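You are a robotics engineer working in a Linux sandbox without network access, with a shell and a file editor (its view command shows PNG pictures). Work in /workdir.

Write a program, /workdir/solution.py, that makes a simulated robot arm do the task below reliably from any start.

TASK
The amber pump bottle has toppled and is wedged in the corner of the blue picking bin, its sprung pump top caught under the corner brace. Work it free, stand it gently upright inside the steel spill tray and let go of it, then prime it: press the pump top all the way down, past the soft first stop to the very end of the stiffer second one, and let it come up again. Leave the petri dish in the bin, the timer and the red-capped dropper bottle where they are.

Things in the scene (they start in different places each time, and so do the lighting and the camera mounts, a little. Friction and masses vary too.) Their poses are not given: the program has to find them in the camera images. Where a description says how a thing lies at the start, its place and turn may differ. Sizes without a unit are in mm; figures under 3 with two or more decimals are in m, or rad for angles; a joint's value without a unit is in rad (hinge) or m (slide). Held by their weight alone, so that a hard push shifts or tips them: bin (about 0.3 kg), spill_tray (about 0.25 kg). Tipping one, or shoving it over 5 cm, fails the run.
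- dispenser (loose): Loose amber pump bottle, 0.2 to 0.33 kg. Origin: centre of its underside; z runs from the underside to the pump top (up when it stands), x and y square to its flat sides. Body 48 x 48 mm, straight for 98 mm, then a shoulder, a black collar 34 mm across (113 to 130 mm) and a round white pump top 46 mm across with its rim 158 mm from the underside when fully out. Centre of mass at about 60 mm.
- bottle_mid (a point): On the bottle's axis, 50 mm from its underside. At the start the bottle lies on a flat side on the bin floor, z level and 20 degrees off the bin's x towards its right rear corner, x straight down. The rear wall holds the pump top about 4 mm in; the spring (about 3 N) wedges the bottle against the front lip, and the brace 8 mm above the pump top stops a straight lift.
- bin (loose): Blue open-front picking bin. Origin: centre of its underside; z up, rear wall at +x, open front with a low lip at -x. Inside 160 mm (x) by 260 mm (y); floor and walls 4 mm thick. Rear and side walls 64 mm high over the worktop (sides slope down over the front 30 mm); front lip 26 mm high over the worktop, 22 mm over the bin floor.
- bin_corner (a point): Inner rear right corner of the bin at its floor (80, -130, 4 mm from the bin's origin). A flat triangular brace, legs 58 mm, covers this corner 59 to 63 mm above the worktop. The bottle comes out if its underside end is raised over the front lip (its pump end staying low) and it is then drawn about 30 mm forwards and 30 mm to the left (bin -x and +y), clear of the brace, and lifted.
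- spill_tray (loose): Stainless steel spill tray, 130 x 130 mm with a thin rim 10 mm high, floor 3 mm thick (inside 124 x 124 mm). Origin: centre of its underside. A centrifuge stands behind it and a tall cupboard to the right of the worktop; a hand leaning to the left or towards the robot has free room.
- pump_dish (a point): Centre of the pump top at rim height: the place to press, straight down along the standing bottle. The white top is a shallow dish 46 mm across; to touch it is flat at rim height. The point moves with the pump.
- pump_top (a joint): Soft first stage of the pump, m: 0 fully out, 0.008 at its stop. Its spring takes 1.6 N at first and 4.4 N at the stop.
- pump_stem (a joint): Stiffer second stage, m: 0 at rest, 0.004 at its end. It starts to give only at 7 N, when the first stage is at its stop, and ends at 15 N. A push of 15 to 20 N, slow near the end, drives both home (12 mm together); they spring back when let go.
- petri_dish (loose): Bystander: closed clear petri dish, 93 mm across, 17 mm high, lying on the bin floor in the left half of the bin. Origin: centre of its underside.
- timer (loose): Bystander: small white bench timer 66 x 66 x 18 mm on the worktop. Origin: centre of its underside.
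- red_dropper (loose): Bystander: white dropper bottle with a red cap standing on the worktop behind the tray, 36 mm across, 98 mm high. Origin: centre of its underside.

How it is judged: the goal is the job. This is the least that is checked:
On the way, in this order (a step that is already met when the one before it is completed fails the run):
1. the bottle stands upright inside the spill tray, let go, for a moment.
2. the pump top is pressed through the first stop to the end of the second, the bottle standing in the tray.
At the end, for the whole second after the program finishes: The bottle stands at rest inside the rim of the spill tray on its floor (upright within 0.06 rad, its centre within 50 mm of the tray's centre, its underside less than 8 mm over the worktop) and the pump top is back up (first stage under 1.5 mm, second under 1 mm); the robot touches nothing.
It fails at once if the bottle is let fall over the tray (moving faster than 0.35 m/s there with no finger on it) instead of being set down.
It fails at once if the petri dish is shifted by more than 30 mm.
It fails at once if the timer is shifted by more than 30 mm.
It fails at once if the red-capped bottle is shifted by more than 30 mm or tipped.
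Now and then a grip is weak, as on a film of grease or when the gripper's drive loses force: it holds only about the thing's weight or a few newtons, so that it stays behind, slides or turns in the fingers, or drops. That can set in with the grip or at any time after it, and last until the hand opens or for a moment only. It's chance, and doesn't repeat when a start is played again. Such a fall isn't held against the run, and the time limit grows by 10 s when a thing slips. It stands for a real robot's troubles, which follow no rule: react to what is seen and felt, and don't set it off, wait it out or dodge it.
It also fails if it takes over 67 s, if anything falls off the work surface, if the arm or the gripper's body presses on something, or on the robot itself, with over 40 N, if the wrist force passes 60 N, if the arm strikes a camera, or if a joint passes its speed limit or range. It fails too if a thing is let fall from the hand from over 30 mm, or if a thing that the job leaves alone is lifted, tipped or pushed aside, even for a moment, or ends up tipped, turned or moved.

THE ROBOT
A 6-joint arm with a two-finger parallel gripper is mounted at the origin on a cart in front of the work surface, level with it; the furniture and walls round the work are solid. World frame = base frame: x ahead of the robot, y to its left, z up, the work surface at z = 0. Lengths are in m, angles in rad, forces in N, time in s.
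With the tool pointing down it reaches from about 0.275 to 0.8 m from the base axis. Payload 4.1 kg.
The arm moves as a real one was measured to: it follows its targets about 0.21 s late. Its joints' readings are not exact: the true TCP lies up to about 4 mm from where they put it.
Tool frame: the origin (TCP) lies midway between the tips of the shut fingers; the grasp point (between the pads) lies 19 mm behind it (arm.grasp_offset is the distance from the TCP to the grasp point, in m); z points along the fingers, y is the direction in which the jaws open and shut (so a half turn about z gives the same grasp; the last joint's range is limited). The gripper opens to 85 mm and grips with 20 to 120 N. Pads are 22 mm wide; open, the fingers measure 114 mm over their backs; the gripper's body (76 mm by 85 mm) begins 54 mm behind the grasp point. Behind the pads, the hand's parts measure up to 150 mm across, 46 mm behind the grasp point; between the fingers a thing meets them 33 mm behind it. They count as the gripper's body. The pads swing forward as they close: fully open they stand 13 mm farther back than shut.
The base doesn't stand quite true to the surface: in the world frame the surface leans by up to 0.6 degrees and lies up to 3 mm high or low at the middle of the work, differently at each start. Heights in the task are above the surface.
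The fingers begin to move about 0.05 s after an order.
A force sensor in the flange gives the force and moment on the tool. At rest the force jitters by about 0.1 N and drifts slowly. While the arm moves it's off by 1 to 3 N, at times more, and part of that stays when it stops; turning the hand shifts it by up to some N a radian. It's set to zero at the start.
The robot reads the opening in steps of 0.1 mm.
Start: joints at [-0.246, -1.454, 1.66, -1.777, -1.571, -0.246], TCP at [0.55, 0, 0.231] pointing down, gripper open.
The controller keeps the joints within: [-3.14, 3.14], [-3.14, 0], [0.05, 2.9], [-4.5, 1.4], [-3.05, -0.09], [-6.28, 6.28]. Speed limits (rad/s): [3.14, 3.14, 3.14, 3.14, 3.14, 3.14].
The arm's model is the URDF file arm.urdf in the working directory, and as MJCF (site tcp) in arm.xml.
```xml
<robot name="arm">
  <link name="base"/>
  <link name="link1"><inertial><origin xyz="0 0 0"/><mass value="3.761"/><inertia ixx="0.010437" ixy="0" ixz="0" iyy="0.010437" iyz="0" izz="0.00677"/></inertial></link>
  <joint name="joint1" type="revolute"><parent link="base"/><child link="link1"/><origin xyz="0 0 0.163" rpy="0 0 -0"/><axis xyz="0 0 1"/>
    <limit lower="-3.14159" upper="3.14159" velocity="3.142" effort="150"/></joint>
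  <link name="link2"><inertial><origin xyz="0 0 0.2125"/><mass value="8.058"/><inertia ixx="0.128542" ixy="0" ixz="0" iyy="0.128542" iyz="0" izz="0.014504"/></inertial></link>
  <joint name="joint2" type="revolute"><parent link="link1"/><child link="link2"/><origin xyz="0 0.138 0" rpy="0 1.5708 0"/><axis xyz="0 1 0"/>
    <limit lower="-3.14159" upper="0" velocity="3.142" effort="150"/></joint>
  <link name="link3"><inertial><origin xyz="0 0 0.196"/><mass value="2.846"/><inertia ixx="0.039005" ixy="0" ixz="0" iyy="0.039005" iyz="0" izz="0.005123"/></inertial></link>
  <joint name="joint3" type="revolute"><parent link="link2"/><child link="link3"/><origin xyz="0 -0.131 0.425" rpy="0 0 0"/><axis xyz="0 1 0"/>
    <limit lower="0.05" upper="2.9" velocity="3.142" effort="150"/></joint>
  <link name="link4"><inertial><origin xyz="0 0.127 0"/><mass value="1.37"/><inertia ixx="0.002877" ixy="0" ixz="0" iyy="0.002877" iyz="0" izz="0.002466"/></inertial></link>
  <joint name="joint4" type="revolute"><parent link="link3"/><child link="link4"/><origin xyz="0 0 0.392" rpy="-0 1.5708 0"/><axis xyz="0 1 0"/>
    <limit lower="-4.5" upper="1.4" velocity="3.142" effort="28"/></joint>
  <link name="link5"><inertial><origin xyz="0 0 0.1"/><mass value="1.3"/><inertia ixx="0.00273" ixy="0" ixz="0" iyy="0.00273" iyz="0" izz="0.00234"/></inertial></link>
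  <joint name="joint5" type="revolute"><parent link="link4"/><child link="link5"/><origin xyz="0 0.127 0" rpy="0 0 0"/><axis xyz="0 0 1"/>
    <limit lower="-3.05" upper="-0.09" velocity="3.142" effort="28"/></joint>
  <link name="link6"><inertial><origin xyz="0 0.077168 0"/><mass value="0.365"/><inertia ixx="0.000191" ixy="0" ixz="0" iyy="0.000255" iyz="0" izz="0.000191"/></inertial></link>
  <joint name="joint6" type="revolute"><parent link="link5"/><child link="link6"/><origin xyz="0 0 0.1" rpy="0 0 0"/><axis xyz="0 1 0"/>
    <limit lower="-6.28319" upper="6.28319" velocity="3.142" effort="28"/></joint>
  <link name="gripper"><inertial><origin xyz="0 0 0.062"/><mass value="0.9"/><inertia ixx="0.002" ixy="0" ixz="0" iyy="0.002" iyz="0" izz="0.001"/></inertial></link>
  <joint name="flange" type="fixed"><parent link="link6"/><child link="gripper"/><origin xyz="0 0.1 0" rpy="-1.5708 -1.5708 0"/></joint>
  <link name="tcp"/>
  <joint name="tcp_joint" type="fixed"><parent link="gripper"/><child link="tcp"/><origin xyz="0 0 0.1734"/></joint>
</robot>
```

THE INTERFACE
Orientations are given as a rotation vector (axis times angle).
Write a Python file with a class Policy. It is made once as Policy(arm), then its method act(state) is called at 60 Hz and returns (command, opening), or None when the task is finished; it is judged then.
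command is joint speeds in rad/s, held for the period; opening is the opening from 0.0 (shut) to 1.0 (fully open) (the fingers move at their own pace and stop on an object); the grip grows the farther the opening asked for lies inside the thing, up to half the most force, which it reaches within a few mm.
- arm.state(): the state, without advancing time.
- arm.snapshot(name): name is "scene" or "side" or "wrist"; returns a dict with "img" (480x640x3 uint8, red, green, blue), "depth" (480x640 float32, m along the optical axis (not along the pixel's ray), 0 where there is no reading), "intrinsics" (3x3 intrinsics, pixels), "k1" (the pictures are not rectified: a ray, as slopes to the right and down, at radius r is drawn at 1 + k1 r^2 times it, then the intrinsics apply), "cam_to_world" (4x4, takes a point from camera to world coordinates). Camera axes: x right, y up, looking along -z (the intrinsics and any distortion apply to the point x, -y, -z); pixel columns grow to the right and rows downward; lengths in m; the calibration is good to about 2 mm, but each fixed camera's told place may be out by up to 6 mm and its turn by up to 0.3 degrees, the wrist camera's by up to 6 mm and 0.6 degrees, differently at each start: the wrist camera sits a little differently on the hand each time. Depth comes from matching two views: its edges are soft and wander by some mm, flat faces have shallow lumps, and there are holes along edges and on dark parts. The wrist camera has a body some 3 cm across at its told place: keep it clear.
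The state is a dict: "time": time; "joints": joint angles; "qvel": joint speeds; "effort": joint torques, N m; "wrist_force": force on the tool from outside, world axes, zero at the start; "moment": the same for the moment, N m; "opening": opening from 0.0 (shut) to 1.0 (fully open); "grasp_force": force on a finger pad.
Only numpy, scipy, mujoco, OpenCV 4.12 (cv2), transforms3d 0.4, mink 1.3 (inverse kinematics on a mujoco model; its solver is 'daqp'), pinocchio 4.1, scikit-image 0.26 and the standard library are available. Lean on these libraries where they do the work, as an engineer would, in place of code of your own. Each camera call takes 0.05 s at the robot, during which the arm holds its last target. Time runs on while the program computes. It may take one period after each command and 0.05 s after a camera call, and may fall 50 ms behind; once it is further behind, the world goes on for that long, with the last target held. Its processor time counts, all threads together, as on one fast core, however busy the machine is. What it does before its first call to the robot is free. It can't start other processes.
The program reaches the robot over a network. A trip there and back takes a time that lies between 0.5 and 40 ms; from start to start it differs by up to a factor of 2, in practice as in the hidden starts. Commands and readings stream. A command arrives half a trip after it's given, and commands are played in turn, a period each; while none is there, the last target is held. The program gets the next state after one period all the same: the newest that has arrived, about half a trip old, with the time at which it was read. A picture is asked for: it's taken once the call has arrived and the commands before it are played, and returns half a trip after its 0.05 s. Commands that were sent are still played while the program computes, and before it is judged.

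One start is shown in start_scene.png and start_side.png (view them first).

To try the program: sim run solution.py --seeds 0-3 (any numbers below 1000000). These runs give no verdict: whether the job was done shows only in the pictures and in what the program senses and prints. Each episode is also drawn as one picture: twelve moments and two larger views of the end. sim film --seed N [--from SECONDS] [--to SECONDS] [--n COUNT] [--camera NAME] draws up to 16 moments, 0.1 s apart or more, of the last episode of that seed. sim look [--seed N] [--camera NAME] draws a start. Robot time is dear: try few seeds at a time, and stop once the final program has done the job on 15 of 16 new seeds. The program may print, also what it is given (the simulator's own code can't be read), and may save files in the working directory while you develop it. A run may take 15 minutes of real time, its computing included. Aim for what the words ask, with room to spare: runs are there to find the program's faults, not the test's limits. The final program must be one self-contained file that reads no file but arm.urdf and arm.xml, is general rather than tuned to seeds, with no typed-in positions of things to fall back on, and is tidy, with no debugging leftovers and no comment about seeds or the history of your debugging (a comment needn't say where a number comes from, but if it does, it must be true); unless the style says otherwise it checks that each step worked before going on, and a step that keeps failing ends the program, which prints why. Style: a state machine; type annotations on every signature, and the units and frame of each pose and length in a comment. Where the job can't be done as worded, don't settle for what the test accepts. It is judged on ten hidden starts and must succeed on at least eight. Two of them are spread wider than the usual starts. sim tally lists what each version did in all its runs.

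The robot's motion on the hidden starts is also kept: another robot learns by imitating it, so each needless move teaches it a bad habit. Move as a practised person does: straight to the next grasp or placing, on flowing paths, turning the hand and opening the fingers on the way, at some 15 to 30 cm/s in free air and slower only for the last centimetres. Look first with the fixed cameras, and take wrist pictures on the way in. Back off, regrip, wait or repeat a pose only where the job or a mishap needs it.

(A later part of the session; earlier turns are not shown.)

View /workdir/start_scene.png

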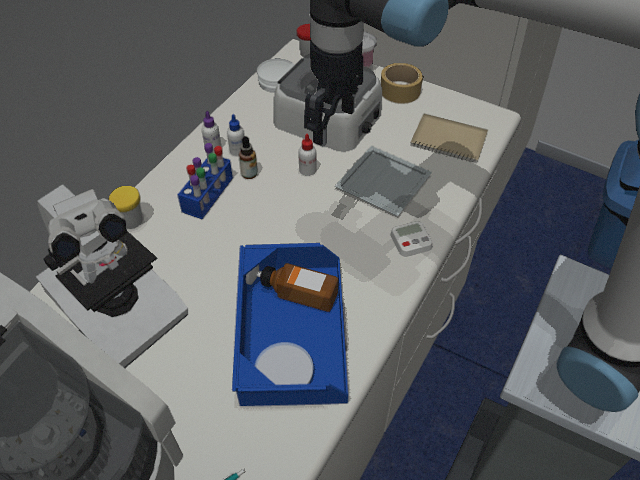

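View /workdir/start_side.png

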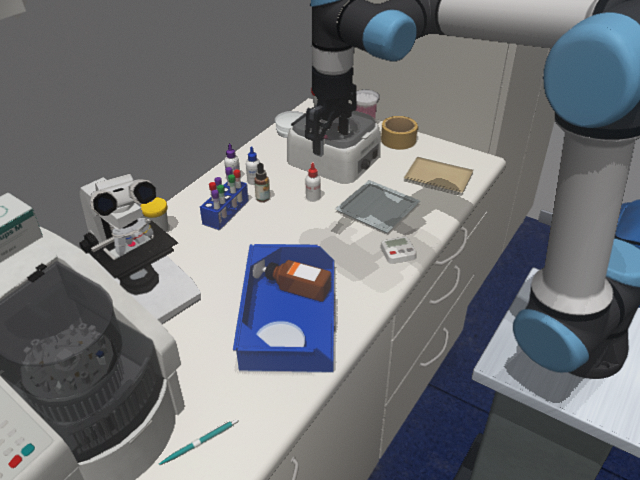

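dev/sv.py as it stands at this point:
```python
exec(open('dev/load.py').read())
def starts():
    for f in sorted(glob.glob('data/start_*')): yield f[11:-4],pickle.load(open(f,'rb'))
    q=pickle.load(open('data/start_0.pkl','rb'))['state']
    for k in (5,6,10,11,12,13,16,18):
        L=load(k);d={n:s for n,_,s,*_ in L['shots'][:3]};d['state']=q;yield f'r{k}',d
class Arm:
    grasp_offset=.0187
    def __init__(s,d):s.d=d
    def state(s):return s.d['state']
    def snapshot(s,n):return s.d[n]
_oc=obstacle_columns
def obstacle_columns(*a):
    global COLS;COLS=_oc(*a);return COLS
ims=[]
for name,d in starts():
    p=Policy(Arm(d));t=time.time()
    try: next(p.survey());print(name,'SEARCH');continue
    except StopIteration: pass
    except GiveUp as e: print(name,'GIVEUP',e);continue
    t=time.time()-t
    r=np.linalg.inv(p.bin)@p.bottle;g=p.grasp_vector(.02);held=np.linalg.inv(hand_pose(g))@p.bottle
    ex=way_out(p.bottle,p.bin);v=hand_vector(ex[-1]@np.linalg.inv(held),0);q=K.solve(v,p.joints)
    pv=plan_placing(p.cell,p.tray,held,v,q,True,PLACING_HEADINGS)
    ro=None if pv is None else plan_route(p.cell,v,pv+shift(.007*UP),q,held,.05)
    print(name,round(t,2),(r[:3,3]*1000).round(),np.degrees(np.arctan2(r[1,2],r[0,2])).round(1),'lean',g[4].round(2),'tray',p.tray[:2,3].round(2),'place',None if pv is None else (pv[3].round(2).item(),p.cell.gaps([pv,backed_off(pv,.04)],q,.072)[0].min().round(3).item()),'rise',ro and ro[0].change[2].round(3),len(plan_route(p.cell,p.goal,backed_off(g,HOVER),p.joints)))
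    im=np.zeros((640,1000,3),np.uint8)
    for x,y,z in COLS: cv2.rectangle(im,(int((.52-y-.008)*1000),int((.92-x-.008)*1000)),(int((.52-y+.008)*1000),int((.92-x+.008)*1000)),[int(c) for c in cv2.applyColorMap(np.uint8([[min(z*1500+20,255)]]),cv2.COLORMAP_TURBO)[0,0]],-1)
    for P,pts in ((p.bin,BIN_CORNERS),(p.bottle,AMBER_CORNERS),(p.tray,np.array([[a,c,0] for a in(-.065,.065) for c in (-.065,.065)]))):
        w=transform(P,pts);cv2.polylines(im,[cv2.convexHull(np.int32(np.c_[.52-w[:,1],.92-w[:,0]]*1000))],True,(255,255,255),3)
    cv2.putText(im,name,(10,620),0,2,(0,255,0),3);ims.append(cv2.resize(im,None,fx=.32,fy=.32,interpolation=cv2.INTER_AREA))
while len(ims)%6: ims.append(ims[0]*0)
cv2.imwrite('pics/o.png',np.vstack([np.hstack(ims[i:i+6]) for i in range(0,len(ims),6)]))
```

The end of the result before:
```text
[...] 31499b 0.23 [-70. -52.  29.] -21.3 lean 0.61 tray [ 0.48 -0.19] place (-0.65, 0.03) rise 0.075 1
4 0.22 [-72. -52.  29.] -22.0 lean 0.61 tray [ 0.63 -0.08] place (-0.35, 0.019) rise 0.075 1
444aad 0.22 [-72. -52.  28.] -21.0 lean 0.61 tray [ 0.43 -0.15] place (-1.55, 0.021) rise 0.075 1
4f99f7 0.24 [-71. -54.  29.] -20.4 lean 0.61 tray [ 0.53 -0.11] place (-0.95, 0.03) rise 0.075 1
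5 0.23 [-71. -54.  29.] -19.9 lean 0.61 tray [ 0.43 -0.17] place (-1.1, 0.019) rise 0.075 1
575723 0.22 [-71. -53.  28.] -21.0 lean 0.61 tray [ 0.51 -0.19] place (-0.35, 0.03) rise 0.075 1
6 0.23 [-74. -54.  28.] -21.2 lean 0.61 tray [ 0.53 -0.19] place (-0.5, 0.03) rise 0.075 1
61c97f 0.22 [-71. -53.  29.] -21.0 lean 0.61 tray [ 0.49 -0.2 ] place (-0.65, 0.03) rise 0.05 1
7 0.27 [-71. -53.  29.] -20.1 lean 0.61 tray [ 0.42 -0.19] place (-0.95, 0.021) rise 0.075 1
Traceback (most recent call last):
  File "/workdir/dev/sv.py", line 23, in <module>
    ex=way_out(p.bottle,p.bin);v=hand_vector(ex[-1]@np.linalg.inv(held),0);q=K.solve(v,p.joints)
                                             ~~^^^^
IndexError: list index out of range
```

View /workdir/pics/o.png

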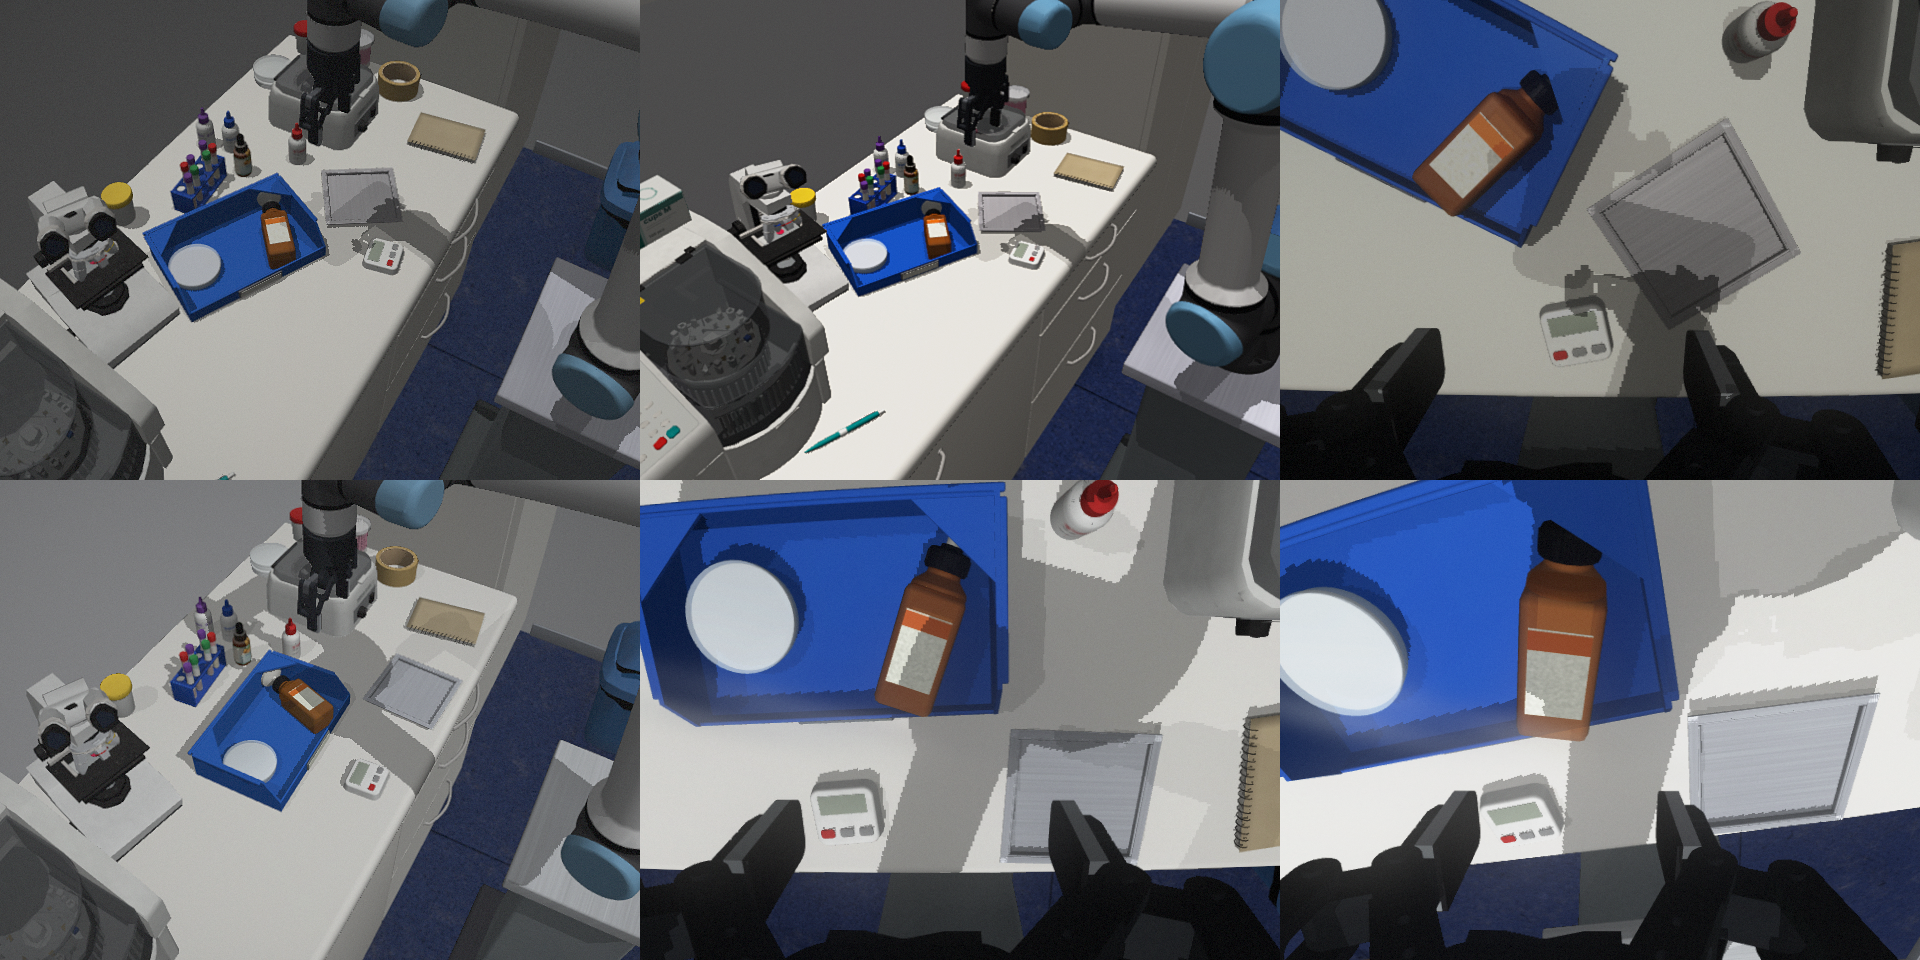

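```bash
cd /workdir; sed -i 's/ex=way_out(p.bottle,p.bin);v=/ex=way_out(p.bottle,p.bin) or print("NOEXIT") or [p.bottle];v=/' dev/sv.py; OMP_NUM_THREADS=1 python dev/sv.py | tail -22
```

View /workdir/pics/o.png

```text
7 0.22 [-71. -53.  29.] -20.1 lean 0.61 tray [ 0.42 -0.19] place (-0.95, 0.021) rise 0.075 1
NOEXIT
8 0.23 [-47. 138.  29.] -111.3 lean 0.61 tray [ 0.53 -0.1 ] place (-0.8, 0.03) rise 0.13 1
8bb15a 0.22 [-71. -54.  29.] -20.5 lean 0.61 tray [ 0.5  -0.07] place (-0.35, 0.023) rise 0.05 1
91da60 0.22 [-72. -52.  29.] -21.3 lean 0.61 tray [ 0.51 -0.12] place (-0.5, 0.028) rise 0.075 1
a27341 0.22 [-71. -52.  28.] -21.7 lean 0.61 tray [ 0.53 -0.14] place (-0.65, 0.03) rise 0.075 1
a28d6c 0.22 [-70. -55.  28.] -20.0 lean 0.61 tray [ 0.5  -0.14] place (0.1, 0.024) rise 0.05 1
b1c0e4 0.23 [-72. -54.  28.] -20.7 lean 0.61 tray [ 0.52 -0.16] place (-0.35, 0.027) rise 0.075 1
b39956 0.23 [-71. -54.  28.] -21.2 lean 0.61 tray [ 0.53 -0.17] place (-0.8, 0.028) rise 0.075 1
b5983a 0.22 [-71. -53.  28.] -21.1 lean 0.61 tray [ 0.47 -0.17] place (-0.65, 0.03) rise 0.05 1
e5b366 0.23 [-71. -53.  28.] -21.1 lean 0.61 tray [ 0.44 -0.08] place (-0.8, 0.021) rise 0.05 1
ecc39e 0.22 [-72. -53.  28.] -21.8 lean 0.61 tray [ 0.56 -0.12] place (-0.35, 0.028) rise 0.075 1
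f82596 0.21 [-72. -53.  28.] -20.7 lean 0.44 tray [ 0.49 -0.19] place (-0.05, 0.026) rise 0.075 1
fba0e3 0.22 [-71. -54.  29.] -20.8 lean 0.61 tray [ 0.5  -0.12] place (-0.2, 0.027) rise 0.05 1
r5 0.24 [-72. -54.  28.] -21.2 lean 0.61 tray [ 0.51 -0.19] place (-0.95, 0.03) rise 0.075 1
r6 0.22 [-71. -53.  28.] -21.1 lean 0.61 tray [ 0.53 -0.17] place (-0.95, 0.026) rise 0.075 1
r10 0.22 [-72. -52.  28.] -20.6 lean 0.61 tray [ 0.52 -0.13] place (-0.95, 0.03) rise 0.075 1
r11 0.22 [-71. -54.  29.] -21.0 lean 0.61 tray [ 0.52 -0.08] place (-0.35, 0.03) rise 0.05 1
r12 0.22 [-72. -53.  29.] -20.2 lean 0.61 tray [ 0.53 -0.19] place (-0.35, 0.029) rise 0.075 1
r13 0.2 [-72. -53.  28.] -20.8 lean 0.61 tray [ 0.55 -0.18] place (-0.5, 0.022) rise 0.075 1
r16 0.23 [-72. -53.  28.] -20.9 lean 0.61 tray [ 0.46 -0.17] place (-0.8, 0.029) rise 0.075 1
r18 0.24 [-71. -53.  27.] -21.6 lean 0.61 tray [ 0.43 -0.13] place None rise None 1
```

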